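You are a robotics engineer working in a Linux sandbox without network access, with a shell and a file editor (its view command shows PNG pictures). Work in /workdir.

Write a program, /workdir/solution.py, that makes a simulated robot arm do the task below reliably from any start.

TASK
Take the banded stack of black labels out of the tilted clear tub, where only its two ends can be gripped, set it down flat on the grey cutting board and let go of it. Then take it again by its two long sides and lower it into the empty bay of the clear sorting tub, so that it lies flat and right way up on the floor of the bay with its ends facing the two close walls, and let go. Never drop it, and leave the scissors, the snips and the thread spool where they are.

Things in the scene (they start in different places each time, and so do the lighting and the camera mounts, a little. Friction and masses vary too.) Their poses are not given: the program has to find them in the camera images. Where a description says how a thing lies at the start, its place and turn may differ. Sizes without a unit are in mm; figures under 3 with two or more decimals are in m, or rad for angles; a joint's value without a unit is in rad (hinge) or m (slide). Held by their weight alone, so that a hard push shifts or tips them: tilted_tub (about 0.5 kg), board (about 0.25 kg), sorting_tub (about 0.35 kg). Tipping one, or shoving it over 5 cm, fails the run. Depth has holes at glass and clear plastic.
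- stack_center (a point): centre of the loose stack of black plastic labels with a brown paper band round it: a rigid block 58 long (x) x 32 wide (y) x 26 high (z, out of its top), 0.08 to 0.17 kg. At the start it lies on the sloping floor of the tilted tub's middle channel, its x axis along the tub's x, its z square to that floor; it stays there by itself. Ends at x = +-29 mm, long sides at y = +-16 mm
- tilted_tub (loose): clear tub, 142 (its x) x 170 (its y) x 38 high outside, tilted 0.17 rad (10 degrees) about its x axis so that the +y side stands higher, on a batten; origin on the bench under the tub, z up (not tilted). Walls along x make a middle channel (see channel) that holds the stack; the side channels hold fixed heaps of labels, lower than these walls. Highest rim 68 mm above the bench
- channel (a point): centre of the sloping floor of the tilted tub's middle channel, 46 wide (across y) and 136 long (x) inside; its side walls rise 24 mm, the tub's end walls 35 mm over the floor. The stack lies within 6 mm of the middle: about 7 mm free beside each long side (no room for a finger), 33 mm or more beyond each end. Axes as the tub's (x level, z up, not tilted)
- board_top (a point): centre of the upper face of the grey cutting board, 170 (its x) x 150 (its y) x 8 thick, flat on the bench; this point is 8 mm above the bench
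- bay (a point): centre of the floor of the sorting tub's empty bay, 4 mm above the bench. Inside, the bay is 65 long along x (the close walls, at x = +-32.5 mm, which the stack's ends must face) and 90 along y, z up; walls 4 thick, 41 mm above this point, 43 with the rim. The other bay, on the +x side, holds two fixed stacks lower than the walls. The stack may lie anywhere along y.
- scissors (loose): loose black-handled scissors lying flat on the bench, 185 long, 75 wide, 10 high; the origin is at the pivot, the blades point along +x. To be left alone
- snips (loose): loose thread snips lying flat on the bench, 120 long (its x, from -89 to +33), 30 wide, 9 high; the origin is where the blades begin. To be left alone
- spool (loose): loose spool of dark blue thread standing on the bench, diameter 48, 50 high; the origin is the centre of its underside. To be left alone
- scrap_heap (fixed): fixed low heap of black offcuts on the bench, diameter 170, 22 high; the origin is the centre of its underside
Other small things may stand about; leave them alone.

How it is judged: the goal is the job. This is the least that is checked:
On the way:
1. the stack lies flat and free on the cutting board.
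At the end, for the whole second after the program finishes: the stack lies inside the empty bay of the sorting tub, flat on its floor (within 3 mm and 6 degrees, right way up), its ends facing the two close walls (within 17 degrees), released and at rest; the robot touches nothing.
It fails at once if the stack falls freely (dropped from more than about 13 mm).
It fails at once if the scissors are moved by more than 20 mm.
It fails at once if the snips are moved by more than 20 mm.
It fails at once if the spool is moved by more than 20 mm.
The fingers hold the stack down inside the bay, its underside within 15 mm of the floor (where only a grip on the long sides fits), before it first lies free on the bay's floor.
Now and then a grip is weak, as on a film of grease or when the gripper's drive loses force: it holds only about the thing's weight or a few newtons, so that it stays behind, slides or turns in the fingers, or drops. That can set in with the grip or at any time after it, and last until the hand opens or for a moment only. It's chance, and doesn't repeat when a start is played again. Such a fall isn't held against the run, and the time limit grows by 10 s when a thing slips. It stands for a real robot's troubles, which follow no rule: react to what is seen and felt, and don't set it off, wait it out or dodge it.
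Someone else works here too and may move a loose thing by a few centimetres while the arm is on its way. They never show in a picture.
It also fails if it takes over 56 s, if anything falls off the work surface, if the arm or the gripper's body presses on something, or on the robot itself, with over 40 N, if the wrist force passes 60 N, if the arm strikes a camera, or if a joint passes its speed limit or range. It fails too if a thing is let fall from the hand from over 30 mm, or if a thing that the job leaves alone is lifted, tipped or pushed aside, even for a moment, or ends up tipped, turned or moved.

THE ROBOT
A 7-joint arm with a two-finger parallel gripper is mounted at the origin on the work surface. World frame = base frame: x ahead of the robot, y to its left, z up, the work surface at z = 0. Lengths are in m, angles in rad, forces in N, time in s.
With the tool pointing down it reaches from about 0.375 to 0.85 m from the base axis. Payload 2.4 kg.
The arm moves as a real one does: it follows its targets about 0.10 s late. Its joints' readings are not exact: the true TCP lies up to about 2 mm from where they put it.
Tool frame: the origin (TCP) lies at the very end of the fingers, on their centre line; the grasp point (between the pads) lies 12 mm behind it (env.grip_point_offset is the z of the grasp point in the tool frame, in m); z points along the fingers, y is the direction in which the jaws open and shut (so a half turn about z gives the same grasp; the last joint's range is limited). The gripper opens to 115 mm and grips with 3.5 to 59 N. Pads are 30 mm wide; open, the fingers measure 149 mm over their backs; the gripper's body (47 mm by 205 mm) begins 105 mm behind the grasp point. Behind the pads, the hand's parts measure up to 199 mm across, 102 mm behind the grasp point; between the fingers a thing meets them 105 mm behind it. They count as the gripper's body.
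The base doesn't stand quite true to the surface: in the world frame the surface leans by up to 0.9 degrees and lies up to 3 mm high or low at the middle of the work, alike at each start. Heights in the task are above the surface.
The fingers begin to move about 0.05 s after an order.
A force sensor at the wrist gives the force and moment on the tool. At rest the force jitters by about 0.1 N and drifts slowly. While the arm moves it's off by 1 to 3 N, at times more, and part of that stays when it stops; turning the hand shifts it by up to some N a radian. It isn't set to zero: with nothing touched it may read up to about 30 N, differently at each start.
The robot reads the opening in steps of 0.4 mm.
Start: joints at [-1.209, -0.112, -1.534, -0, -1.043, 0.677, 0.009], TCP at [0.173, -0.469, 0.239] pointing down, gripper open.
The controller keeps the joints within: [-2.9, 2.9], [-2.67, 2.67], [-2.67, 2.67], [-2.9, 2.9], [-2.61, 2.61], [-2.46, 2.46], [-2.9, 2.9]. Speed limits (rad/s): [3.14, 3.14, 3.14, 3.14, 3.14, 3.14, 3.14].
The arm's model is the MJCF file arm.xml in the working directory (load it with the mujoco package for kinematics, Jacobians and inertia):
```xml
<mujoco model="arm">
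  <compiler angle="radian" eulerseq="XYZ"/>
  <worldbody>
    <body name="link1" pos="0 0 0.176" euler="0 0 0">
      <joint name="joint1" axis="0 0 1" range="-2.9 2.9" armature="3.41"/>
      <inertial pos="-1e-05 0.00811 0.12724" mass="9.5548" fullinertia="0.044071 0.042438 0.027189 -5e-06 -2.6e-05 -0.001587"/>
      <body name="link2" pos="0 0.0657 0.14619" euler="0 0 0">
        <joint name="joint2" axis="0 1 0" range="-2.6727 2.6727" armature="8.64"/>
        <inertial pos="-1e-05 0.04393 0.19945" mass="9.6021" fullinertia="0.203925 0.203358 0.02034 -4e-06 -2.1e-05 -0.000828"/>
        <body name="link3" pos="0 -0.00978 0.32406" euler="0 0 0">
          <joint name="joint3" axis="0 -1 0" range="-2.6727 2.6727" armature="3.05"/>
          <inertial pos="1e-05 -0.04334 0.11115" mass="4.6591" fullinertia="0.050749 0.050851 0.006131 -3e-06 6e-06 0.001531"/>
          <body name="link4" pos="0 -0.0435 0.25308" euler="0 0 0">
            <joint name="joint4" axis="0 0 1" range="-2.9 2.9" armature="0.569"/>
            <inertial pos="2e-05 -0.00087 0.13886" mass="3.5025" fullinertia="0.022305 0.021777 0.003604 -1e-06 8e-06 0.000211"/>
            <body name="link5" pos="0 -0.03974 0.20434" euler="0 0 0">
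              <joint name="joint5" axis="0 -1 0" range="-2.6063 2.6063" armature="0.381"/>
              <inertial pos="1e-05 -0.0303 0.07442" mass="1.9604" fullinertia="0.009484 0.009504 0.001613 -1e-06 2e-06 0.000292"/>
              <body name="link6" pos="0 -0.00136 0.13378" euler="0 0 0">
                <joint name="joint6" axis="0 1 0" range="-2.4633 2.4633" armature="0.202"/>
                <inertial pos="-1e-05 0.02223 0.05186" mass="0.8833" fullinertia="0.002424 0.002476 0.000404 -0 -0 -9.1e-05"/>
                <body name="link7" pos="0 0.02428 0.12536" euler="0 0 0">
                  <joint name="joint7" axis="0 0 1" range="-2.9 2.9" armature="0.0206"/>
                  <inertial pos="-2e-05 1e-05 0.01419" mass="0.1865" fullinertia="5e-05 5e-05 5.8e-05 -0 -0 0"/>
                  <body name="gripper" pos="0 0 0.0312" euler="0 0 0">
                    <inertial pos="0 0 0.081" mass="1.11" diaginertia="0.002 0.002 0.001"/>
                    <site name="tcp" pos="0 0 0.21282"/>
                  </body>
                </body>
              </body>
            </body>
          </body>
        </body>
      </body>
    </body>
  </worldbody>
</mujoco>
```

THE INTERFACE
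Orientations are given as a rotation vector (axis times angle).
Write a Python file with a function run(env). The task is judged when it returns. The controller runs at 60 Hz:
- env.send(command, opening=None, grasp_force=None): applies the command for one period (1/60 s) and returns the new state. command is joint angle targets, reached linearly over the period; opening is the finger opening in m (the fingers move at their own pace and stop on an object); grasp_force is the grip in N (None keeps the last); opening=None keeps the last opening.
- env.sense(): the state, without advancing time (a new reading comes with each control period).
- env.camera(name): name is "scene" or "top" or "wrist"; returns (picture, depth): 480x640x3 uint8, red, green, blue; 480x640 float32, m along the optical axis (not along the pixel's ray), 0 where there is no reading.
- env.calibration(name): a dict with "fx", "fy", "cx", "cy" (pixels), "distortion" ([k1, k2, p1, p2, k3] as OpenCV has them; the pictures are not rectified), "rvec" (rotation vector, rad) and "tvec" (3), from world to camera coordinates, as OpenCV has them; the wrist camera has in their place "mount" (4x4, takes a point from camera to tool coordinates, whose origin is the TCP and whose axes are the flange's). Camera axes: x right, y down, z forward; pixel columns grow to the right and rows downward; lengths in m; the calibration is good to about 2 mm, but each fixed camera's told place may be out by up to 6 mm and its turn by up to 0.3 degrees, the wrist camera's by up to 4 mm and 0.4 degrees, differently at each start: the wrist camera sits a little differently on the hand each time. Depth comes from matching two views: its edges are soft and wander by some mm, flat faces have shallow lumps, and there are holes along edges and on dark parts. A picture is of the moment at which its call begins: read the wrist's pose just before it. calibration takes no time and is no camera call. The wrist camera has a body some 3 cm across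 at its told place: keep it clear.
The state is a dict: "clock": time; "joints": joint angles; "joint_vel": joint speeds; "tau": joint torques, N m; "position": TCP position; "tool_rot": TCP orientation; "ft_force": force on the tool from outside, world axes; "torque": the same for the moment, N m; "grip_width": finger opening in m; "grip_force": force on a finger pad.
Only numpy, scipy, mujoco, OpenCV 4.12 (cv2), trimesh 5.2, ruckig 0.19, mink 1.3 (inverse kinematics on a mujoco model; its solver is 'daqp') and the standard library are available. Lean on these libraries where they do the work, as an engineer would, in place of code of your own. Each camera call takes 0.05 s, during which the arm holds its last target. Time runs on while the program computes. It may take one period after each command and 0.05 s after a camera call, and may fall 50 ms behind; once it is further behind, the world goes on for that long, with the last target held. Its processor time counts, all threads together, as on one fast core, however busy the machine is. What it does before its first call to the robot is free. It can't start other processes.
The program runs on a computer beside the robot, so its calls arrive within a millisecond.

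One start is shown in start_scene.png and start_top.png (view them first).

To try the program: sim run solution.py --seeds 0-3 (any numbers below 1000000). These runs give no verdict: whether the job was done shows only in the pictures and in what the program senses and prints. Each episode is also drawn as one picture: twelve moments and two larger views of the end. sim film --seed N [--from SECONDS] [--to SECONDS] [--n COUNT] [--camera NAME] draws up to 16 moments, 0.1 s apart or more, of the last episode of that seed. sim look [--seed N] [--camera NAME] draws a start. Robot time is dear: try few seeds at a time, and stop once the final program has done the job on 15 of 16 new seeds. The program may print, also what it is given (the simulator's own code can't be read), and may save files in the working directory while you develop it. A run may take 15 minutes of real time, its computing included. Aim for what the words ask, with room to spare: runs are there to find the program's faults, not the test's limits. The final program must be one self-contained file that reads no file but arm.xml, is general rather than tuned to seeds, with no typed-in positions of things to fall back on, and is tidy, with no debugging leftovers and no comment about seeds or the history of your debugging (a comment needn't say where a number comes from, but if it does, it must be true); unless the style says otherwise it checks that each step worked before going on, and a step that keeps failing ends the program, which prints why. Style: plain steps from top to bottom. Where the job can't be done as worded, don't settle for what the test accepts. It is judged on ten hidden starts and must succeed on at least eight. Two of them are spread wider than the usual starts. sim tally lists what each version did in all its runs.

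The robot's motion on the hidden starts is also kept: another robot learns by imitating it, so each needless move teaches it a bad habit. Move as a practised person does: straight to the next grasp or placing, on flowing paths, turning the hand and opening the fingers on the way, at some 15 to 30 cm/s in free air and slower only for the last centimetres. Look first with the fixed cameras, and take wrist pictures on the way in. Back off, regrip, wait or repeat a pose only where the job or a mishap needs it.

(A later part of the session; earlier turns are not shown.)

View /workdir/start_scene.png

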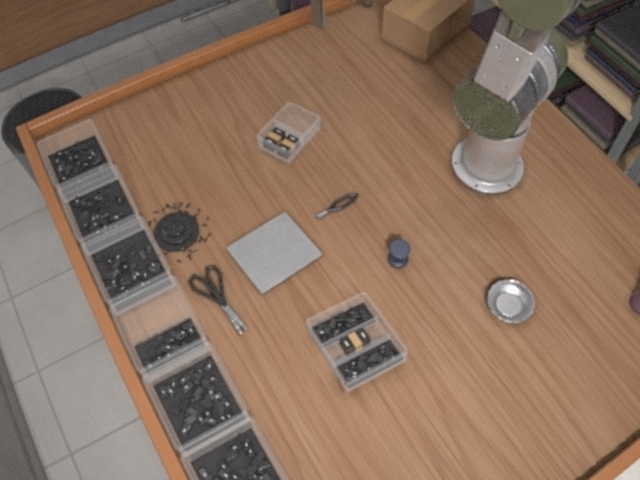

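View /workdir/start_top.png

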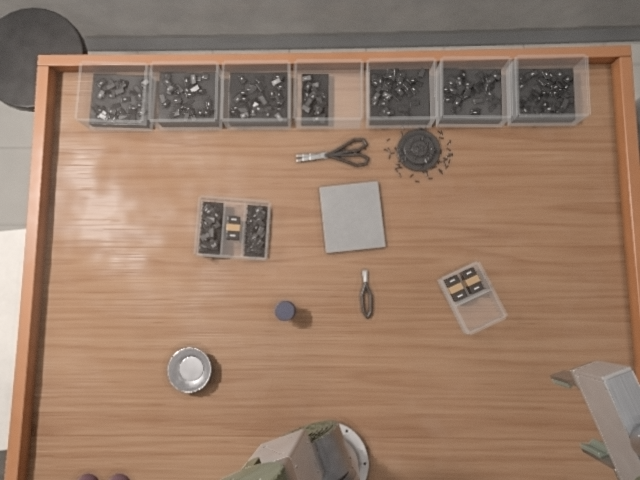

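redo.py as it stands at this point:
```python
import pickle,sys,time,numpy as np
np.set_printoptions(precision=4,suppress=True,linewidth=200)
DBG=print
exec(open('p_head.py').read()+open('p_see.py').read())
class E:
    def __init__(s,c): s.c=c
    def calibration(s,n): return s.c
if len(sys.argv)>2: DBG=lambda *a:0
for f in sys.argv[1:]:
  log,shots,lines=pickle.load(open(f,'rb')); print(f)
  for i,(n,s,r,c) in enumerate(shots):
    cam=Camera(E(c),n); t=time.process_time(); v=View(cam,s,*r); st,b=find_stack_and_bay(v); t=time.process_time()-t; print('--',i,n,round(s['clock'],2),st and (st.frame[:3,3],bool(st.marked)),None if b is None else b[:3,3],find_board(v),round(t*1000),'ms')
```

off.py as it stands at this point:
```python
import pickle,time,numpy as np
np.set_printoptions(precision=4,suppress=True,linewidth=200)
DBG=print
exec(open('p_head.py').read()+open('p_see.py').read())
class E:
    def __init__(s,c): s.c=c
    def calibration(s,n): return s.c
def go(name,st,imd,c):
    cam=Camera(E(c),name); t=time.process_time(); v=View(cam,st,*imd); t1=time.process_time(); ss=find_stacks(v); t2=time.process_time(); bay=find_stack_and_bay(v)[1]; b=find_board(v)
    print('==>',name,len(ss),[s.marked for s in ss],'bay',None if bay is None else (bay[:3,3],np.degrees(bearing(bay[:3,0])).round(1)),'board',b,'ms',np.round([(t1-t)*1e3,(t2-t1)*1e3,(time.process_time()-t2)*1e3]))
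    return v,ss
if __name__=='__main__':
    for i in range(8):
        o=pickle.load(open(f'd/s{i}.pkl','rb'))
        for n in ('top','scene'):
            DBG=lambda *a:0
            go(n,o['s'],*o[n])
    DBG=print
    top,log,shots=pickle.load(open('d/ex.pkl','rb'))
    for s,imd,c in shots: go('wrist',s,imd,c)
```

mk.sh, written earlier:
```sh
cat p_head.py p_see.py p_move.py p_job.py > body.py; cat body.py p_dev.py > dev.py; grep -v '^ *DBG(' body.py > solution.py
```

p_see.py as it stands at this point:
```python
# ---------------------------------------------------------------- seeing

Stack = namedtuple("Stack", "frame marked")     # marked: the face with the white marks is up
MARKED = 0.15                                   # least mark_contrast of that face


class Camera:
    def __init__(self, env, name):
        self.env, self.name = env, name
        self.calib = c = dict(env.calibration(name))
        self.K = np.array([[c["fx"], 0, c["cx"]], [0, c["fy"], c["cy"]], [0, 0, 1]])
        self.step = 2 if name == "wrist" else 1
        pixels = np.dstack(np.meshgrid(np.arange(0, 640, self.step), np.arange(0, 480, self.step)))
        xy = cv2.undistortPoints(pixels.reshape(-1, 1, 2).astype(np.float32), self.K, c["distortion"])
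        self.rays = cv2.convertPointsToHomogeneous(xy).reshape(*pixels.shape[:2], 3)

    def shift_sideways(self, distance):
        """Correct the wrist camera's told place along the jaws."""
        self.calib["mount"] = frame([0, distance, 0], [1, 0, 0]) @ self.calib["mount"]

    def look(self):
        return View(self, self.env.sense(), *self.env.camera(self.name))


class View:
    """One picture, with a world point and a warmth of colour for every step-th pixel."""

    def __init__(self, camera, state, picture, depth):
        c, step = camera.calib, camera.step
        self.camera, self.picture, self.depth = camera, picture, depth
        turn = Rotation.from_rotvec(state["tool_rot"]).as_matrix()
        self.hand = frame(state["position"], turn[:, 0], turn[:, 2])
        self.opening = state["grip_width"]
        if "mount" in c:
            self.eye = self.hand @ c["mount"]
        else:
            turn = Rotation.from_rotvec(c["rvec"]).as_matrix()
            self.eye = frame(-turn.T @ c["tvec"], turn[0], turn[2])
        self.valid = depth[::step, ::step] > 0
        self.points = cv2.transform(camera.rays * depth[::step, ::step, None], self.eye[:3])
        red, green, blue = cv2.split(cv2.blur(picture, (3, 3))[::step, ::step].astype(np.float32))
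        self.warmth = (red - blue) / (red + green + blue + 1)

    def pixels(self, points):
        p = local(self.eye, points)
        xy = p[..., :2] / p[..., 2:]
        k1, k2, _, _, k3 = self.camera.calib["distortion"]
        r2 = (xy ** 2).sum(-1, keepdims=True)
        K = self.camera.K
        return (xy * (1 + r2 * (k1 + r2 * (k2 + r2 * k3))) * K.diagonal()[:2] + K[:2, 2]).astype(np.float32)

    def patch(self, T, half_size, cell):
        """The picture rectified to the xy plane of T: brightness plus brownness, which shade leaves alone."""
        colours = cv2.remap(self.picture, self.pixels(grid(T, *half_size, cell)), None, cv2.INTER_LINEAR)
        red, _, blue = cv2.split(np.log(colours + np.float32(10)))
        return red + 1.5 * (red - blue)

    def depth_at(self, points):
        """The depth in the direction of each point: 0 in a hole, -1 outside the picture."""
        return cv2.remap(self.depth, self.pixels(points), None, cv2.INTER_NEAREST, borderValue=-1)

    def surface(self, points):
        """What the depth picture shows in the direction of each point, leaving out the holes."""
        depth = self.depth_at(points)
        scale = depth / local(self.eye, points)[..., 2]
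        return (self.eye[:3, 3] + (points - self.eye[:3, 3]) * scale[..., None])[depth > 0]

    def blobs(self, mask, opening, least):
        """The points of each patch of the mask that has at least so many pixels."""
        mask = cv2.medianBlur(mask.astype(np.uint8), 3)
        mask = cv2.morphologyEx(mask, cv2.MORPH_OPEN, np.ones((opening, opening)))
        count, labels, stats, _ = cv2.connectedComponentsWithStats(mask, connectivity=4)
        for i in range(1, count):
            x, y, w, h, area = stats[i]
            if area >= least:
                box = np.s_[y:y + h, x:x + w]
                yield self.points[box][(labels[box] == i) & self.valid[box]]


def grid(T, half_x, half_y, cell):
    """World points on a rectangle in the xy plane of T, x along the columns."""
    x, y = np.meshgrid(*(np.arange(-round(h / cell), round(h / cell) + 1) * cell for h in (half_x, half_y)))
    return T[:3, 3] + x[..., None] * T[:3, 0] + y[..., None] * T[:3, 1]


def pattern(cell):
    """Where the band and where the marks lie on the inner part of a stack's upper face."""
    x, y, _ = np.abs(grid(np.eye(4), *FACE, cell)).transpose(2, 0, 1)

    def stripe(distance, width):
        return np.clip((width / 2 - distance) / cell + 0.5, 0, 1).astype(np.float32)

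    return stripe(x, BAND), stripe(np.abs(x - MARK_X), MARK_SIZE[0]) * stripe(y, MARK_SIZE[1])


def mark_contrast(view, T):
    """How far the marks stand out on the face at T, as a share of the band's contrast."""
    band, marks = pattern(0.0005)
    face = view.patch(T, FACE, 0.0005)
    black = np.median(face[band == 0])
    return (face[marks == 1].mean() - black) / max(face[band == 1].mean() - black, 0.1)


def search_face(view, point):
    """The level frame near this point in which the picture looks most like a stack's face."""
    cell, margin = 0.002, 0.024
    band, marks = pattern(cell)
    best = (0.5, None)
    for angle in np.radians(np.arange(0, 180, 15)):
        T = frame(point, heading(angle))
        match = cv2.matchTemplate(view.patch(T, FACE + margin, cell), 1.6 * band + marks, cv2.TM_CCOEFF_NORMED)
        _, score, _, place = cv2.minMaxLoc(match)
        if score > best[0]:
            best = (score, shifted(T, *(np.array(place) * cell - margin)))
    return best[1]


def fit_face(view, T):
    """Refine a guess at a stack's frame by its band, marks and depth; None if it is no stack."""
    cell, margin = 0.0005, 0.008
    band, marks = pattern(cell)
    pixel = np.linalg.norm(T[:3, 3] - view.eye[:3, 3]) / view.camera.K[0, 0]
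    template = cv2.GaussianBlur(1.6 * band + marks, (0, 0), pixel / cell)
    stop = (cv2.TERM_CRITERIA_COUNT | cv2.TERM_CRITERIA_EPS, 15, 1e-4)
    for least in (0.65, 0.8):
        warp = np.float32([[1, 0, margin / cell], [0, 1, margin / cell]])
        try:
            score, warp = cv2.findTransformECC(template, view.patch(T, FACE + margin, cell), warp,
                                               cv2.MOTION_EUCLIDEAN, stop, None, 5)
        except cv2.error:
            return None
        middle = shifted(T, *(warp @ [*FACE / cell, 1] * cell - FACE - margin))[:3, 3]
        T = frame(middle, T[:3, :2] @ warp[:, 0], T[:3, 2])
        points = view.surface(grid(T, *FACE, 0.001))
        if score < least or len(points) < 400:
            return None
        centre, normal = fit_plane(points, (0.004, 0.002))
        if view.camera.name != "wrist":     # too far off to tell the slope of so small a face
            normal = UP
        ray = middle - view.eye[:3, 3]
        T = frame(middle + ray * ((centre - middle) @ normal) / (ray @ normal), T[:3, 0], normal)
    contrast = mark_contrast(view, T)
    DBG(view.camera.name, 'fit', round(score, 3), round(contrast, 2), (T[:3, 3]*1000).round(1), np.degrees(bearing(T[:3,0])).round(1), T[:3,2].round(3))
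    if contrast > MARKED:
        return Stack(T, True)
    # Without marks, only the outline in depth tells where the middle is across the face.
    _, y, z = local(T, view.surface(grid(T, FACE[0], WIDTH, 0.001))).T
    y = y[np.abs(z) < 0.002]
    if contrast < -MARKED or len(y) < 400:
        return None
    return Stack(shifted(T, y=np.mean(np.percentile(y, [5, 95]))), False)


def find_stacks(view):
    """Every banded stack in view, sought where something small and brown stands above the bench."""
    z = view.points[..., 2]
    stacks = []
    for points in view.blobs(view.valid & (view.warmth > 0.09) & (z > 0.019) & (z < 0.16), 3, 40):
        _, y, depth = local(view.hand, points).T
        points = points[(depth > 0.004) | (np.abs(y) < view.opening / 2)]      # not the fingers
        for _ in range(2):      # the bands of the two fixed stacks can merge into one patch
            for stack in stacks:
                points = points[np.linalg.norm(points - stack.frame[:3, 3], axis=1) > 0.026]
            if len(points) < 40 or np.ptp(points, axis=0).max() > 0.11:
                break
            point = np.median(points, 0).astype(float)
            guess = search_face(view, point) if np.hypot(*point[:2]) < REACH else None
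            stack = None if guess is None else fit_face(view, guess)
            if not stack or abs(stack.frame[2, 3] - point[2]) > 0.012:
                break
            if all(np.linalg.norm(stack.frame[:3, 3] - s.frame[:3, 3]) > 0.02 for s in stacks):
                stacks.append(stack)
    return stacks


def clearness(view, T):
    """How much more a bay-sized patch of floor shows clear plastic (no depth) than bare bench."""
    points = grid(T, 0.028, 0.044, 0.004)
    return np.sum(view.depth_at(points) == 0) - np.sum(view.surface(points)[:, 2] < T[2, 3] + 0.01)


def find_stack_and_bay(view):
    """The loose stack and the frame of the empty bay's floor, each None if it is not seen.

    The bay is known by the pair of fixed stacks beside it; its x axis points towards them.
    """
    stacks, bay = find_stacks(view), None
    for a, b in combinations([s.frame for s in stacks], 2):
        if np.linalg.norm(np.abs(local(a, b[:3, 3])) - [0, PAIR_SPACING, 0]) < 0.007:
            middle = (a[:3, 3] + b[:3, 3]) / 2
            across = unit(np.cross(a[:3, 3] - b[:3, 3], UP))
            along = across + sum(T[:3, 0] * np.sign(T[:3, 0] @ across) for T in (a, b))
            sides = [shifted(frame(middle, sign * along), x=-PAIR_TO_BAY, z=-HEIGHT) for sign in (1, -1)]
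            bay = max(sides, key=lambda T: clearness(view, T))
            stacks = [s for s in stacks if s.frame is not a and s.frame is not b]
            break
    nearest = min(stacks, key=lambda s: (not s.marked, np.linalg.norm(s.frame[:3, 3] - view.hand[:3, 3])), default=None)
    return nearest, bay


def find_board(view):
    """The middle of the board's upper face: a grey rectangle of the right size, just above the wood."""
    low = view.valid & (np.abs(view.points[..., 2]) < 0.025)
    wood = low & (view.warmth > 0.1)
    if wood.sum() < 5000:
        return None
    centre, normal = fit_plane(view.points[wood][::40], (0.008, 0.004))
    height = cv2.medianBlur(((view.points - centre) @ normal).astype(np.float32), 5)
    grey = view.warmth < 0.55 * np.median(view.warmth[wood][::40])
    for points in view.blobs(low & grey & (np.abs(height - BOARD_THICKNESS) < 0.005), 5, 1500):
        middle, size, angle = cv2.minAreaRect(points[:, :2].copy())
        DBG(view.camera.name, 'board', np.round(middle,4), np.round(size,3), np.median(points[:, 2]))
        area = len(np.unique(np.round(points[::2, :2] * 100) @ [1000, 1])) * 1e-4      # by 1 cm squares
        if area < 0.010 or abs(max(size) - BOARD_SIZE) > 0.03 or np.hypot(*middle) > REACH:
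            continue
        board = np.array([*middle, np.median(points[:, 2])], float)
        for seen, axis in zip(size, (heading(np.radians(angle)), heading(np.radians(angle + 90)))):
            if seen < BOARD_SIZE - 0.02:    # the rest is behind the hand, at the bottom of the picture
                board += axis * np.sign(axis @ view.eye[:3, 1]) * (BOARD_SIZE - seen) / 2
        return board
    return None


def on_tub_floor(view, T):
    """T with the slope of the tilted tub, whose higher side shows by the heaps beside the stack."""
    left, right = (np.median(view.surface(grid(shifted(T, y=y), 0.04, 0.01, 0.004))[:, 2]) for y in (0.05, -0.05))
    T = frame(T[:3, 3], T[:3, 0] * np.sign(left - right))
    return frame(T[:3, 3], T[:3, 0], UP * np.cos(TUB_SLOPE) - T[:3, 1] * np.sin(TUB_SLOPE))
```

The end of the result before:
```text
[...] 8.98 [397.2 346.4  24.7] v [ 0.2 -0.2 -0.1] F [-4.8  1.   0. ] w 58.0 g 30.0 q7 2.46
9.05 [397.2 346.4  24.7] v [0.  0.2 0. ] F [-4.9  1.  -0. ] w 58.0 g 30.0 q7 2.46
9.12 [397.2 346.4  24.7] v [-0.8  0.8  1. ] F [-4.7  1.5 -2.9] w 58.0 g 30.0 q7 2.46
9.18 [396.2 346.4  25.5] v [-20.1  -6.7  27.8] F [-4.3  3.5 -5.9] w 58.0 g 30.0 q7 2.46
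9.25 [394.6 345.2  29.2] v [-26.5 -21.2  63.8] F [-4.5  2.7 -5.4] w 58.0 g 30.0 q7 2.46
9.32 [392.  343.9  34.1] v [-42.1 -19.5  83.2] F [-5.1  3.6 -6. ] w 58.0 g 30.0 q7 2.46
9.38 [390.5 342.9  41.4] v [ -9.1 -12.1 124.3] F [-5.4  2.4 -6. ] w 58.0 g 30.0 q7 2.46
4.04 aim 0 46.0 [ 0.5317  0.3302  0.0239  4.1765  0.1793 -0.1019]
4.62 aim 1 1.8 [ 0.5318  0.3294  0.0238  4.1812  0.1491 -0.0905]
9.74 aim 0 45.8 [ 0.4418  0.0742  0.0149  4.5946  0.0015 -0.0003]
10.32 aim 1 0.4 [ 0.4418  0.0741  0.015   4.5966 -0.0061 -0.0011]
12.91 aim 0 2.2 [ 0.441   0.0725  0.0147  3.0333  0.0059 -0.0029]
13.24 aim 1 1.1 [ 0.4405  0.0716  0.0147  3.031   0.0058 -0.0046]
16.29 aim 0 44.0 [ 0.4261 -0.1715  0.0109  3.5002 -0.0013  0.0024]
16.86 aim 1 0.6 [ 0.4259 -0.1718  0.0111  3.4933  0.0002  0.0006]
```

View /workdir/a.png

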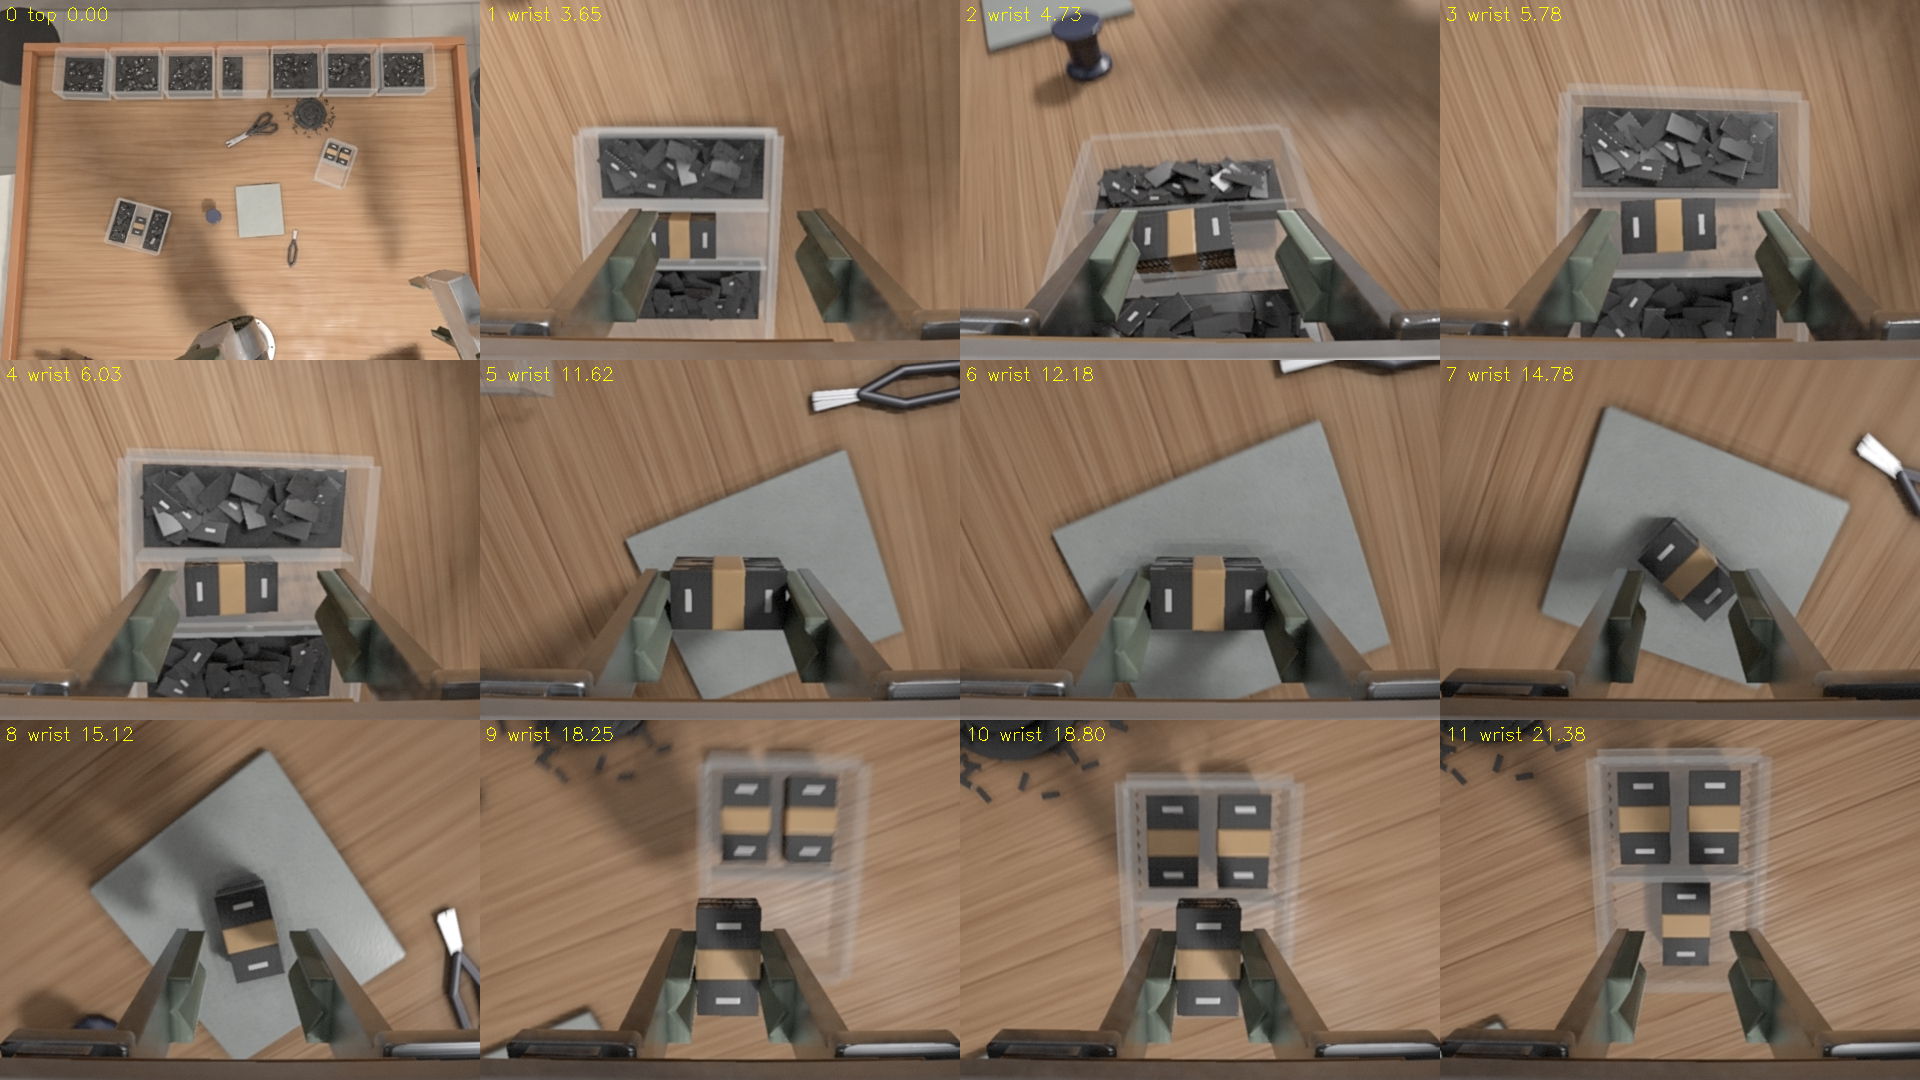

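```bash
cd /workdir; python - <<'E'
s=open('p_see.py').read()
s=s.replace('''        points = view.surface(grid(T, *FACE, 0.001))
        if score < least or len(points) < 400:
''','''        points = view.surface(grid(T, *FACE, 0.001))
        points = points[np.abs(local(T, points)[:, 2]) < 0.015]     # not a finger in front of it
        if score < least or len(points) < 600:
''').replace('''        ray = middle - view.eye[:3, 3]
''','''        if angle_between(normal, UP) > np.radians(35):
            return None
        ray = middle - view.eye[:3, 3]
''')
open('p_see.py','w').write(s)
E
cat > t3.py <<'E'
import pickle,sys,glob,numpy as np
np.set_printoptions(precision=1,suppress=True)
DBG=lambda *a:0
exec(open('p_head.py').read()+open('p_see.py').read())
class E:
    def __init__(s,c): s.c=c
    def calibration(s,n): return s.c
ims=[]
for f in sorted(glob.glob('d/r*.pkl')):
    log,shots,lines=pickle.load(open(f,'rb')); o=[]
    for n,s,r,c in shots:
        if n!='wrist' or s['grip_force']<10: continue
        v=View(Camera(E(c),n),s,*r); st,b=find_stack_and_bay(v)
        if not st: continue
        o.append((round(s['grip_width']*1000),round(local(v.hand,st.frame[:3,3])[1]*1000,1)))
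        if s['grip_width']<.04: im=cv2.remap(v.picture,v.pixels(grid(st.frame,.035,.025,.00025)),None,1)[...,::-1].copy(); im[100]=(0,0,255); im[:,140]=(0,0,255); last=im
    if o and o[-1][0]<40: ims.append(cv2.putText(last,f[3:8],(5,15),0,.5,(0,255,255)))
    print(f,[(a,float(b)) for a,b in o])
while len(ims)%4: ims.append(ims[0]*0)
cv2.imwrite('a.png',np.vstack([np.hstack(ims[i:i+4]) for i in range(0,len(ims),4)]))
E
python t3.py; python redo.py d/r743003700.pkl | head -12
```

View /workdir/a.png

```text
d/r001787455.pkl [(58, 0.9), (58, 0.9), (32, 1.1), (32, 1.3)]
d/r037478553.pkl [(58, -0.2), (58, -0.2), (32, -0.3), (32, -0.2)]
d/r050446406.pkl [(58, -0.1), (58, -0.1), (32, 0.6), (32, 0.3), (32, 0.3)]
d/r313270062.pkl [(58, -1.9), (58, -1.9), (58, -1.8), (58, -1.9), (32, -1.3), (32, -1.2)]
d/r403335104.pkl [(58, -1.2), (58, -1.2), (58, -1.2), (32, -0.9), (32, -0.9)]
d/r416393147.pkl [(58, 2.5), (58, 2.5), (32, -0.2), (32, 0.8)]
d/r441614634.pkl [(58, 2.4), (58, 2.5), (32, 2.6), (32, 2.7)]
d/r604012440.pkl [(58, -1.2), (58, -1.2), (32, -5.8), (32, -5.2)]
d/r699209617.pkl [(58, -0.1), (58, -0.2), (58, -0.1), (58, -0.1)]
d/r743003700.pkl [(58, -1.5), (58, -1.5), (32, 0.9), (32, 1.5)]
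d/r771082881.pkl [(58, -0.9), (58, -0.9), (32, -0.4), (32, -0.4)]
d/r807916812.pkl [(58, 1.1), (58, 1.1), (32, 2.2), (32, 2.3)]
d/r808351160.pkl [(58, -1.3), (58, -1.3), (32, -1.5), (32, -1.5)]
d/r848862489.pkl [(58, -0.1), (58, -0.1), (32, 0.6), (32, 0.5)]
d/r743003700.pkl
top fit 0.964 0.35 [ 614.9 -293.6   32.9] 158.7 [0. 0. 1.]
top fit 0.959 0.36 [ 599.  -334.8   32.8] 158.6 [0. 0. 1.]
top fit 0.969 0.41 [373.5 339.3  44.1] 164.6 [0. 0. 1.]
top board [ 0.4239 -0.0531] [0.172 0.151] 0.009865429
-- 0 top 0.0 (array([0.3735, 0.3393, 0.0441]), True) [ 0.5417 -0.2888  0.0068] [ 0.4239 -0.0531  0.0099] 45 ms
wrist fit 0.979 0.54 [378.1 343.8  43.6] 164.8 [-0.045 -0.161  0.986]
-- 1 wrist 3.65 (array([0.3781, 0.3438, 0.0436]), True) None None 14 ms
wrist fit 0.989 0.56 [384.9 341.1  45. ] 163.8 [ 0.074 -0.169  0.983]
wrist fit 0.99 0.56 [384.9 341.1  45. ] 163.8 [ 0.074 -0.169  0.983]
wrist fit 0.99 0.56 [384.9 341.1  45. ] 163.9 [ 0.075 -0.169  0.983]
wrist fit 0.99 0.56 [384.9 341.1  45. ] 163.9 [ 0.075 -0.169  0.983]
```

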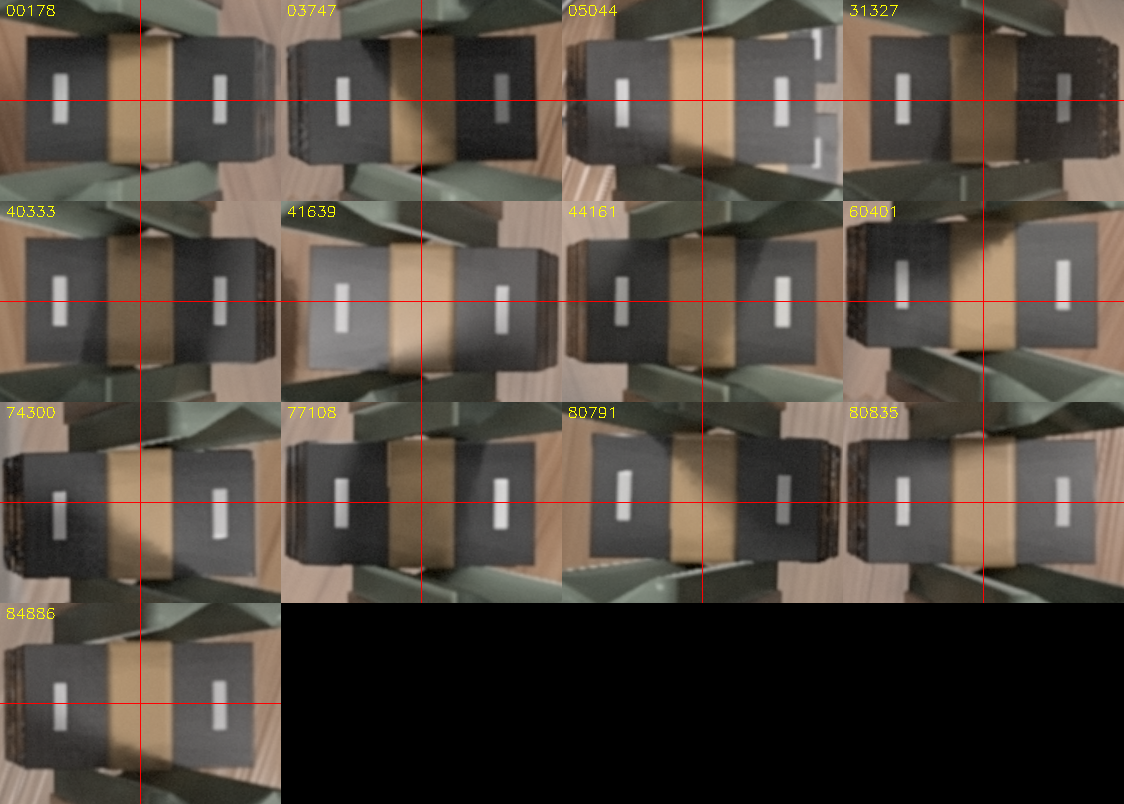

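```bash
cd /workdir; python - <<'E'
s=open('p_see.py').read()
s=s.replace('''def search_face(''','''def centred_on_marks(view, T):
    """T laid exactly through the two marks, which unlike the band are not misplaced by a shadow's edge."""
    cell, half_size = 0.0005, (0.005, 0.013)
    ends = []
    for x in (-MARK_X, MARK_X):
        patch = view.patch(shifted(T, x=x), half_size, cell)
        patch -= np.percentile(patch, 30, axis=1, keepdims=True)
        weights = np.clip(patch / patch.max() - 0.35, 0, 0.25)
        ends.append(np.tensordot(weights, grid(shifted(T, x=x), *half_size, cell)) / weights.sum(dtype=float))
    return frame((ends[0] + ends[1]) / 2, ends[1] - ends[0], T[:3, 2])


def search_face(''').replace("        return Stack(T, True)\n","        return Stack(centred_on_marks(view, T), True)\n")
open('p_see.py','w').write(s)
E
python t3.py; python redo.py d/r*.pkl | grep -c None; python off.py | grep '==>' | cut -c1-130
```

View /workdir/a.png

```text
d/r001787455.pkl [(58, 0.9), (58, 0.9), (32, 0.8), (32, 0.9)]
d/r037478553.pkl [(58, -0.4), (58, -0.5), (32, -0.1), (32, -0.1)]
d/r050446406.pkl [(58, -0.1), (58, -0.0), (32, -0.2), (32, -0.2), (32, -0.2)]
d/r313270062.pkl [(58, -1.9), (58, -1.9), (58, -1.8), (58, -1.9), (32, -1.6), (32, -1.6)]
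d/r403335104.pkl [(58, -1.1), (58, -1.1), (58, -1.1), (32, -0.9), (32, -1.0)]
d/r416393147.pkl [(58, 2.8), (58, 2.9), (32, 1.4), (32, 2.7)]
d/r441614634.pkl [(58, 2.1), (58, 2.2), (32, 2.6), (32, 2.6)]
d/r604012440.pkl [(58, -1.1), (58, -1.2), (32, -2.4), (32, -2.1)]
d/r699209617.pkl [(58, -0.5), (58, -0.6), (58, -0.5), (58, -0.5)]
d/r743003700.pkl [(58, -1.5), (58, -1.5), (32, -1.6), (32, -1.4)]
d/r771082881.pkl [(58, -0.9), (58, -0.9), (32, -0.7), (32, -0.7)]
d/r807916812.pkl [(58, 1.1), (58, 1.1), (32, 1.1), (32, 1.1)]
d/r808351160.pkl [(58, -1.4), (58, -1.3), (32, -1.4), (32, -1.4)]
d/r848862489.pkl [(58, -0.1), (58, -0.0), (32, -0.2), (32, -0.1)]
139
==> top 3 [True, True, True] bay (array([ 0.5357, -0.2781,  0.0083]), np.float64(12.3)) board [0.4537 0.0279 0.0119] ms [ 6. 38. 5
==> scene 3 [True, True, True] bay (array([ 0.5228, -0.2785,  0.0081]), np.float64(12.2)) board [0.4403 0.0264 0.0118] ms [ 4. 44.
==> top 3 [True, True, True] bay (array([0.3718, 0.313 , 0.0085]), np.float64(-5.1)) board [0.4281 0.0084 0.0121] ms [ 4. 38. 50.]
==> scene 3 [True, True, True] bay (array([ 0.3768,  0.3063, -0.0028]), np.float64(-5.5)) board [ 0.4321  0.0025 -0.0006] ms [ 4. 
==> top 3 [True, True, True] bay (array([ 0.4602, -0.219 ,  0.0124]), np.float64(-25.6)) board [0.544  0.0206 0.0164] ms [ 4. 36. 
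==> scene 3 [True, True, True] bay (array([ 0.4513, -0.2148, -0.0028]), np.float64(-25.5)) board [0.5353 0.0241 0.0009] ms [ 4. 48
==> top 3 [True, True, True] bay (array([0.3978, 0.3063, 0.0061]), np.float64(-19.5)) board [0.4607 0.0862 0.0104] ms [ 4. 48. 61.
==> scene 3 [True, True, True] bay (array([0.3975, 0.3082, 0.002 ]), np.float64(-19.5)) board [0.4611 0.088  0.0086] ms [ 4. 36. 4
==> top 3 [True, True, True] bay (array([ 0.5526, -0.1263,  0.0015]), np.float64(-18.9)) board [0.4808 0.0498 0.0038] ms [ 4. 34. 
==> scene 3 [True, True, True] bay (array([ 0.5535, -0.1245,  0.0101]), np.float64(-18.1)) board [0.4786 0.0495 0.0121] ms [ 4. 40
==> top 3 [True, True, True] bay (array([0.4698, 0.3511, 0.0041]), np.float64(-25.9)) board [0.474  0.0643 0.0067] ms [ 4. 37. 50.
==> scene 3 [True, True, True] bay (array([0.4695, 0.3487, 0.0083]), np.float64(-25.8)) board [0.4736 0.0604 0.0096] ms [ 4. 40. 5
==> top 3 [True, True, True] bay (array([ 0.5084, -0.3595,  0.0116]), np.float64(-9.5)) board [ 0.4505 -0.0519  0.0128] ms [ 4. 36
==> scene 3 [True, True, True] bay (array([ 0.5168, -0.3564,  0.0087]), np.float64(-10.0)) board [ 0.4577 -0.0505  0.0107] ms [ 4.
==> top 3 [True, True, True] bay (array([0.3726, 0.3329, 0.0017]), np.float64(18.9)) board [0.4596 0.0905 0.0059] ms [ 4. 35. 48.]
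==> scene 3 [True, True, True] bay (array([0.3698, 0.3374, 0.0071]), np.float64(18.4)) board [0.4542 0.0934 0.012 ] ms [ 4. 34. 48
==> wrist 1 [True] bay None board None ms [ 2. 14. 16.]
==> wrist 1 [True] bay None board None ms [ 1. 13. 16.]
==> wrist 1 [True] bay None board None ms [ 2. 13. 16.]
==> wrist 2 [True, True] bay (array([ 0.5318, -0.2791,  0.0091]), np.float64(13.4)) board None ms [ 2. 23. 27.]
==> wrist 2 [True, True] bay (array([ 0.5319, -0.2795,  0.0091]), np.float64(13.4)) board None ms [ 1. 23. 26.]
==> wrist 2 [True, True] bay (array([ 0.5319, -0.2797,  0.0091]), np.float64(13.4)) board None ms [ 1. 23. 27.]
```

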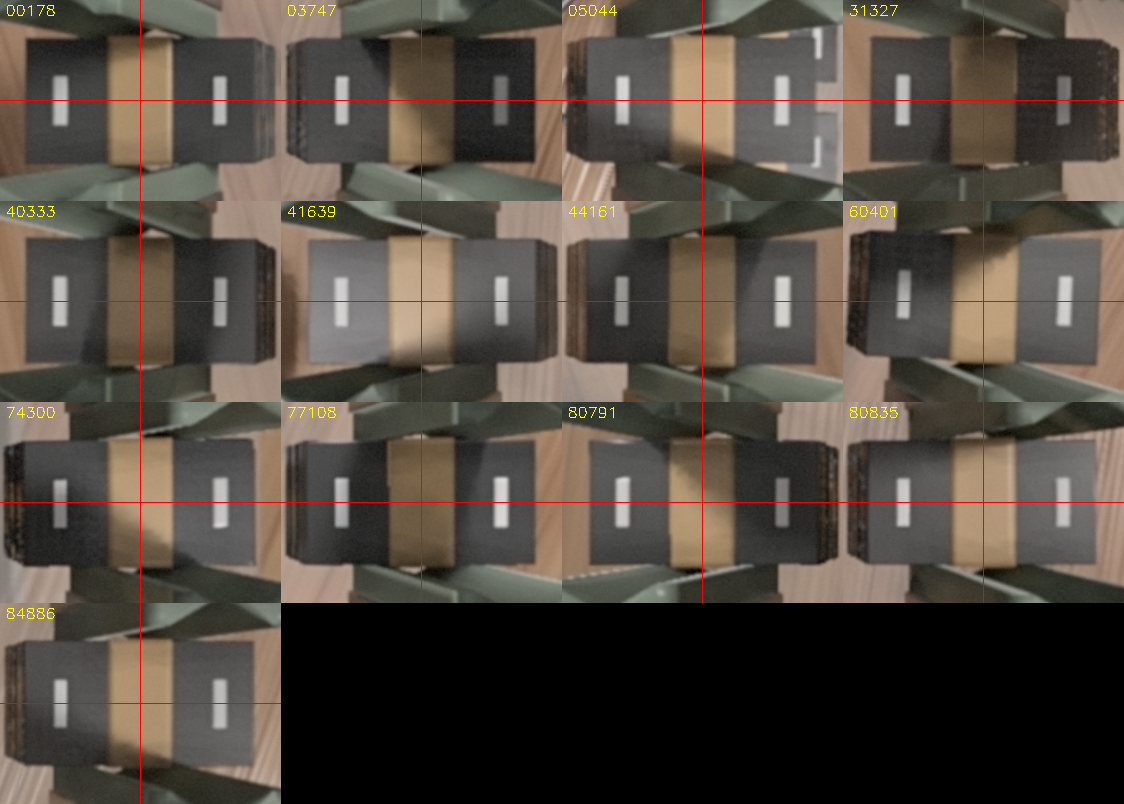

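```bash
cd /workdir; sed -i 's/(0.005, 0.013)/(0.005, 0.010)/; s/Stack(centred_on_marks(view, T), True)/Stack(centred_on_marks(view, centred_on_marks(view, T)), True)/' p_see.py; python t3.py; sh mk.sh; (cat dev.py p_off.py; echo 'SX=-.03;SY=-.028;BX=.042;Arm.grip_is_weak=_w') > t2.py; sim run t2.py --seeds 11;  cat body.py | sed -n '/^# -* seeing/,/^# -* moving/p'
```

```text
d/r001787455.pkl [(58, 0.9), (58, 0.9), (32, 0.8), (32, 0.9)]
d/r037478553.pkl [(58, -0.3), (58, -0.4), (32, -0.0), (32, -0.1)]
d/r050446406.pkl [(58, -0.2), (58, -0.1), (32, -0.2), (32, -0.2), (32, -0.2)]
d/r313270062.pkl [(58, -1.9), (58, -1.9), (58, -1.8), (58, -1.9), (32, -1.6), (32, -1.6)]
d/r403335104.pkl [(58, -1.1), (58, -1.1), (58, -1.1), (32, -1.1), (32, -1.0)]
d/r416393147.pkl [(58, 3.0), (58, 3.1), (32, 2.6), (32, 2.5)]
d/r441614634.pkl [(58, 2.3), (58, 2.3), (32, 2.6), (32, 2.6)]
d/r604012440.pkl [(58, -1.1), (58, -1.2), (32, -1.0), (32, -1.1)]
d/r699209617.pkl [(58, -0.4), (58, -0.5), (58, -0.4), (58, -0.3)]
d/r743003700.pkl [(58, -1.5), (58, -1.5), (32, -1.6), (32, -1.6)]
d/r771082881.pkl [(58, -0.9), (58, -0.9), (32, -0.6), (32, -0.6)]
d/r807916812.pkl [(58, 1.1), (58, 1.1), (32, 1.1), (32, 1.1)]
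d/r808351160.pkl [(58, -1.4), (58, -1.3), (32, -1.4), (32, -1.4)]
d/r848862489.pkl [(58, -0.2), (58, -0.1), (32, -0.2), (32, -0.2)]
seed 11: ran (19.82 s, 0.06 s of it while the program computed)
  peaks (forces smoothed over 0.04 s; joint_speed as a share of its limit): {'wrist_N': 7.57, 'joint_speed': 0.69}
  printed:
    5.59 closed 0.05797 29.969794750213623
    9.91 touch [ 0.3  2.4  5.5  2.1  8.3  7.   9.1 10.1]
    9.91 down True [ 0.3 -0.2 -0. ]
    12.99 closed 0.03179 29.84667867422104
    17.06 touch [1.  1.  3.9 8.2 3.9 2.8 4.6 8.6]
    17.06 down True [ 0.6 -0.5 -0.2]
    18.52 END True [-0.8 -0.4 25.7] 179.7 [-0.003  0.01   1.   ]
    done: the stack lies in the bay
    d/r270684549.pkl
seed 11 drawn, picture: /workdir/pics/film_25_11.png
1 run
# ---------------------------------------------------------------- seeing

Stack = namedtuple("Stack", "frame marked")     # marked: the face with the white marks is up
MARKED = 0.15                                   # least mark_contrast of that face


class Camera:
    def __init__(self, env, name):
        self.env, self.name = env, name
        self.calib = c = dict(env.calibration(name))
        self.K = np.array([[c["fx"], 0, c["cx"]], [0, c["fy"], c["cy"]], [0, 0, 1]])
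        self.step = 2 if name == "wrist" else 1
        pixels = np.dstack(np.meshgrid(np.arange(0, 640, self.step), np.arange(0, 480, self.step)))
        xy = cv2.undistortPoints(pixels.reshape(-1, 1, 2).astype(np.float32), self.K, c["distortion"])
        self.rays = cv2.convertPointsToHomogeneous(xy).reshape(*pixels.shape[:2], 3)

    def shift_sideways(self, distance):
        """Correct the wrist camera's told place along the jaws."""
        self.calib["mount"] = frame([0, distance, 0], [1, 0, 0]) @ self.calib["mount"]

    def look(self):
        return View(self, self.env.sense(), *self.env.camera(self.name))


class View:
    """One picture, with a world point and a warmth of colour for every step-th pixel."""

    def __init__(self, camera, state, picture, depth):
        c, step = camera.calib, camera.step
        self.camera, self.picture, self.depth = camera, picture, depth
        turn = Rotation.from_rotvec(state["tool_rot"]).as_matrix()
        self.hand = frame(state["position"], turn[:, 0], turn[:, 2])
        self.opening = state["grip_width"]
        if "mount" in c:
            self.eye = self.hand @ c["mount"]
        else:
            turn = Rotation.from_rotvec(c["rvec"]).as_matrix()
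            self.eye = frame(-turn.T @ c["tvec"], turn[0], turn[2])
        self.valid = depth[::step, ::step] > 0
        self.points = cv2.transform(camera.rays * depth[::step, ::step, None], self.eye[:3])
        red, green, blue = cv2.split(cv2.blur(picture, (3, 3))[::step, ::step].astype(np.float32))
        self.warmth = (red - blue) / (red + green + blue + 1)

    def pixels(self, points):
        p = local(self.eye, points)
        xy = p[..., :2] / p[..., 2:]
        k1, k2, _, _, k3 = self.camera.calib["distortion"]
        r2 = (xy ** 2).sum(-1, keepdims=True)
        K = self.camera.K
        return (xy * (1 + r2 * (k1 + r2 * (k2 + r2 * k3))) * K.diagonal()[:2] + K[:2, 2]).astype(np.float32)

    def patch(self, T, half_size, cell):
        """The picture rectified to the xy plane of T: brightness plus brownness, which shade leaves alone."""
        colours = cv2.remap(self.picture, self.pixels(grid(T, *half_size, cell)), None, cv2.INTER_LINEAR)
        red, _, blue = cv2.split(np.log(colours + np.float32(10)))
        return red + 1.5 * (red - blue)

    def depth_at(self, points):
        """The depth in the direction of each point: 0 in a hole, -1 outside the picture."""
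        return cv2.remap(self.depth, self.pixels(points), None, cv2.INTER_NEAREST, borderValue=-1)

    def surface(self, points):
        """What the depth picture shows in the direction of each point, leaving out the holes."""
        depth = self.depth_at(points)
        scale = depth / local(self.eye, points)[..., 2]
        return (self.eye[:3, 3] + (points - self.eye[:3, 3]) * scale[..., None])[depth > 0]

    def blobs(self, mask, opening, least):
        """The points of each patch of the mask that has at least so many pixels."""
        mask = cv2.medianBlur(mask.astype(np.uint8), 3)
        mask = cv2.morphologyEx(mask, cv2.MORPH_OPEN, np.ones((opening, opening)))
        count, labels, stats, _ = cv2.connectedComponentsWithStats(mask, connectivity=4)
        for i in range(1, count):
            x, y, w, h, area = stats[i]
            if area >= least:
                box = np.s_[y:y + h, x:x + w]
                yield self.points[box][(labels[box] == i) & self.valid[box]]


def grid(T, half_x, half_y, cell):
    """World points on a rectangle in the xy plane of T, x along the columns."""
    x, y = np.meshgrid(*(np.arange(-round(h / cell), round(h / cell) + 1) * cell for h in (half_x, half_y)))
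    return T[:3, 3] + x[..., None] * T[:3, 0] + y[..., None] * T[:3, 1]


def pattern(cell):
    """Where the band and where the marks lie on the inner part of a stack's upper face."""
    x, y, _ = np.abs(grid(np.eye(4), *FACE, cell)).transpose(2, 0, 1)

    def stripe(distance, width):
        return np.clip((width / 2 - distance) / cell + 0.5, 0, 1).astype(np.float32)

    return stripe(x, BAND), stripe(np.abs(x - MARK_X), MARK_SIZE[0]) * stripe(y, MARK_SIZE[1])


def mark_contrast(view, T):
    """How far the marks stand out on the face at T, as a share of the band's contrast."""
    band, marks = pattern(0.0005)
    face = view.patch(T, FACE, 0.0005)
    black = np.median(face[band == 0])
    return (face[marks == 1].mean() - black) / max(face[band == 1].mean() - black, 0.1)


def centred_on_marks(view, T):
    """T laid exactly through the two marks, which unlike the band are not misplaced by a shadow's edge."""
    cell, half_size = 0.0005, (0.005, 0.010)
    ends = []
    for x in (-MARK_X, MARK_X):
        patch = view.patch(shifted(T, x=x), half_size, cell)
        patch -= np.percentile(patch, 30, axis=1, keepdims=True)
        weights = np.clip(patch / patch.max() - 0.35, 0, 0.25)
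        ends.append(np.tensordot(weights, grid(shifted(T, x=x), *half_size, cell)) / weights.sum(dtype=float))
    return frame((ends[0] + ends[1]) / 2, ends[1] - ends[0], T[:3, 2])


def search_face(view, point):
    """The level frame near this point in which the picture looks most like a stack's face."""
    cell, margin = 0.002, 0.024
    band, marks = pattern(cell)
    best = (0.5, None)
    for angle in np.radians(np.arange(0, 180, 15)):
        T = frame(point, heading(angle))
        match = cv2.matchTemplate(view.patch(T, FACE + margin, cell), 1.6 * band + marks, cv2.TM_CCOEFF_NORMED)
        _, score, _, place = cv2.minMaxLoc(match)
        if score > best[0]:
            best = (score, shifted(T, *(np.array(place) * cell - margin)))
    return best[1]


def fit_face(view, T):
    """Refine a guess at a stack's frame by its band, marks and depth; None if it is no stack."""
    cell, margin = 0.0005, 0.008
    band, marks = pattern(cell)
    pixel = np.linalg.norm(T[:3, 3] - view.eye[:3, 3]) / view.camera.K[0, 0]
    template = cv2.GaussianBlur(1.6 * band + marks, (0, 0), pixel / cell)
    stop = (cv2.TERM_CRITERIA_COUNT | cv2.TERM_CRITERIA_EPS, 15, 1e-4)
    for least in (0.65, 0.8):
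        warp = np.float32([[1, 0, margin / cell], [0, 1, margin / cell]])
        try:
            score, warp = cv2.findTransformECC(template, view.patch(T, FACE + margin, cell), warp,
                                               cv2.MOTION_EUCLIDEAN, stop, None, 5)
        except cv2.error:
            return None
        middle = shifted(T, *(warp @ [*FACE / cell, 1] * cell - FACE - margin))[:3, 3]
        T = frame(middle, T[:3, :2] @ warp[:, 0], T[:3, 2])
        points = view.surface(grid(T, *FACE, 0.001))
        points = points[np.abs(local(T, points)[:, 2]) < 0.015]     # not a finger in front of it
        if score < least or len(points) < 600:
            return None
        centre, normal = fit_plane(points, (0.004, 0.002))
        if view.camera.name != "wrist":     # too far off to tell the slope of so small a face
            normal = UP
        if angle_between(normal, UP) > np.radians(35):
            return None
        ray = middle - view.eye[:3, 3]
        T = frame(middle + ray * ((centre - middle) @ normal) / (ray @ normal), T[:3, 0], normal)
    contrast = mark_contrast(view, T)
    DBG(view.camera.name, 'fit', round(score, 3), round(contrast, 2), (T[:3, 3]*1000).round(1), np.degrees(bearing(T[:3,0])).round(1), T[:3,2].round(3))
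    if contrast > MARKED:
        return Stack(centred_on_marks(view, centred_on_marks(view, T)), True)
    # Without marks, only the outline in depth tells where the middle is across the face.
    _, y, z = local(T, view.surface(grid(T, FACE[0], WIDTH, 0.001))).T
    y = y[np.abs(z) < 0.002]
    if contrast < -MARKED or len(y) < 400:
        return None
    return Stack(shifted(T, y=np.mean(np.percentile(y, [5, 95]))), False)


def find_stacks(view):
    """Every banded stack in view, sought where something small and brown stands above the bench."""
    z = view.points[..., 2]
    stacks = []
    for points in view.blobs(view.valid & (view.warmth > 0.09) & (z > 0.019) & (z < 0.16), 3, 40):
        _, y, depth = local(view.hand, points).T
        points = points[(depth > 0.004) | (np.abs(y) < view.opening / 2)]      # not the fingers
        for _ in range(2):      # the bands of the two fixed stacks can merge into one patch
            for stack in stacks:
                points = points[np.linalg.norm(points - stack.frame[:3, 3], axis=1) > 0.026]
            if len(points) < 40 or np.ptp(points, axis=0).max() > 0.11:
                break
            point = np.median(points, 0).astype(float)
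            guess = search_face(view, point) if np.hypot(*point[:2]) < REACH else None
            stack = None if guess is None else fit_face(view, guess)
            if not stack or abs(stack.frame[2, 3] - point[2]) > 0.012:
                break
            if all(np.linalg.norm(stack.frame[:3, 3] - s.frame[:3, 3]) > 0.02 for s in stacks):
                stacks.append(stack)
    return stacks


def clearness(view, T):
    """How much more a bay-sized patch of floor shows clear plastic (no depth) than bare bench."""
    points = grid(T, 0.028, 0.044, 0.004)
    return np.sum(view.depth_at(points) == 0) - np.sum(view.surface(points)[:, 2] < T[2, 3] + 0.01)


def find_stack_and_bay(view):
    """The loose stack and the frame of the empty bay's floor, each None if it is not seen.

    The bay is known by the pair of fixed stacks beside it; its x axis points towards them.
    """
    stacks, bay = find_stacks(view), None
    for a, b in combinations([s.frame for s in stacks], 2):
        if np.linalg.norm(np.abs(local(a, b[:3, 3])) - [0, PAIR_SPACING, 0]) < 0.007:
            middle = (a[:3, 3] + b[:3, 3]) / 2
            across = unit(np.cross(a[:3, 3] - b[:3, 3], UP))
            along = across + sum(T[:3, 0] * np.sign(T[:3, 0] @ across) for T in (a, b))
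            sides = [shifted(frame(middle, sign * along), x=-PAIR_TO_BAY, z=-HEIGHT) for sign in (1, -1)]
            bay = max(sides, key=lambda T: clearness(view, T))
            stacks = [s for s in stacks if s.frame is not a and s.frame is not b]
            break
    nearest = min(stacks, key=lambda s: (not s.marked, np.linalg.norm(s.frame[:3, 3] - view.hand[:3, 3])), default=None)
    return nearest, bay


def find_board(view):
    """The middle of the board's upper face: a grey rectangle of the right size, just above the wood."""
    low = view.valid & (np.abs(view.points[..., 2]) < 0.025)
    wood = low & (view.warmth > 0.1)
    if wood.sum() < 5000:
        return None
    centre, normal = fit_plane(view.points[wood][::40], (0.008, 0.004))
    height = cv2.medianBlur(((view.points - centre) @ normal).astype(np.float32), 5)
    grey = view.warmth < 0.55 * np.median(view.warmth[wood][::40])
    for points in view.blobs(low & grey & (np.abs(height - BOARD_THICKNESS) < 0.005), 5, 1500):
        middle, size, angle = cv2.minAreaRect(points[:, :2].copy())
        DBG(view.camera.name, 'board', np.round(middle,4), np.round(size,3), np.median(points[:, 2]))
        area = len(np.unique(np.round(points[::2, :2] * 100) @ [1000, 1])) * 1e-4      # by 1 cm squares
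        if area < 0.010 or abs(max(size) - BOARD_SIZE) > 0.03 or np.hypot(*middle) > REACH:
            continue
        board = np.array([*middle, np.median(points[:, 2])], float)
        for seen, axis in zip(size, (heading(np.radians(angle)), heading(np.radians(angle + 90)))):
            if seen < BOARD_SIZE - 0.02:    # the rest is behind the hand, at the bottom of the picture
                board += axis * np.sign(axis @ view.eye[:3, 1]) * (BOARD_SIZE - seen) / 2
        return board
    return None


def on_tub_floor(view, T):
    """T with the slope of the tilted tub, whose higher side shows by the heaps beside the stack."""
    left, right = (np.median(view.surface(grid(shifted(T, y=y), 0.04, 0.01, 0.004))[:, 2]) for y in (0.05, -0.05))
    T = frame(T[:3, 3], T[:3, 0] * np.sign(left - right))
    return frame(T[:3, 3], T[:3, 0], UP * np.cos(TUB_SLOPE) - T[:3, 1] * np.sin(TUB_SLOPE))


# ---------------------------------------------------------------- moving
```

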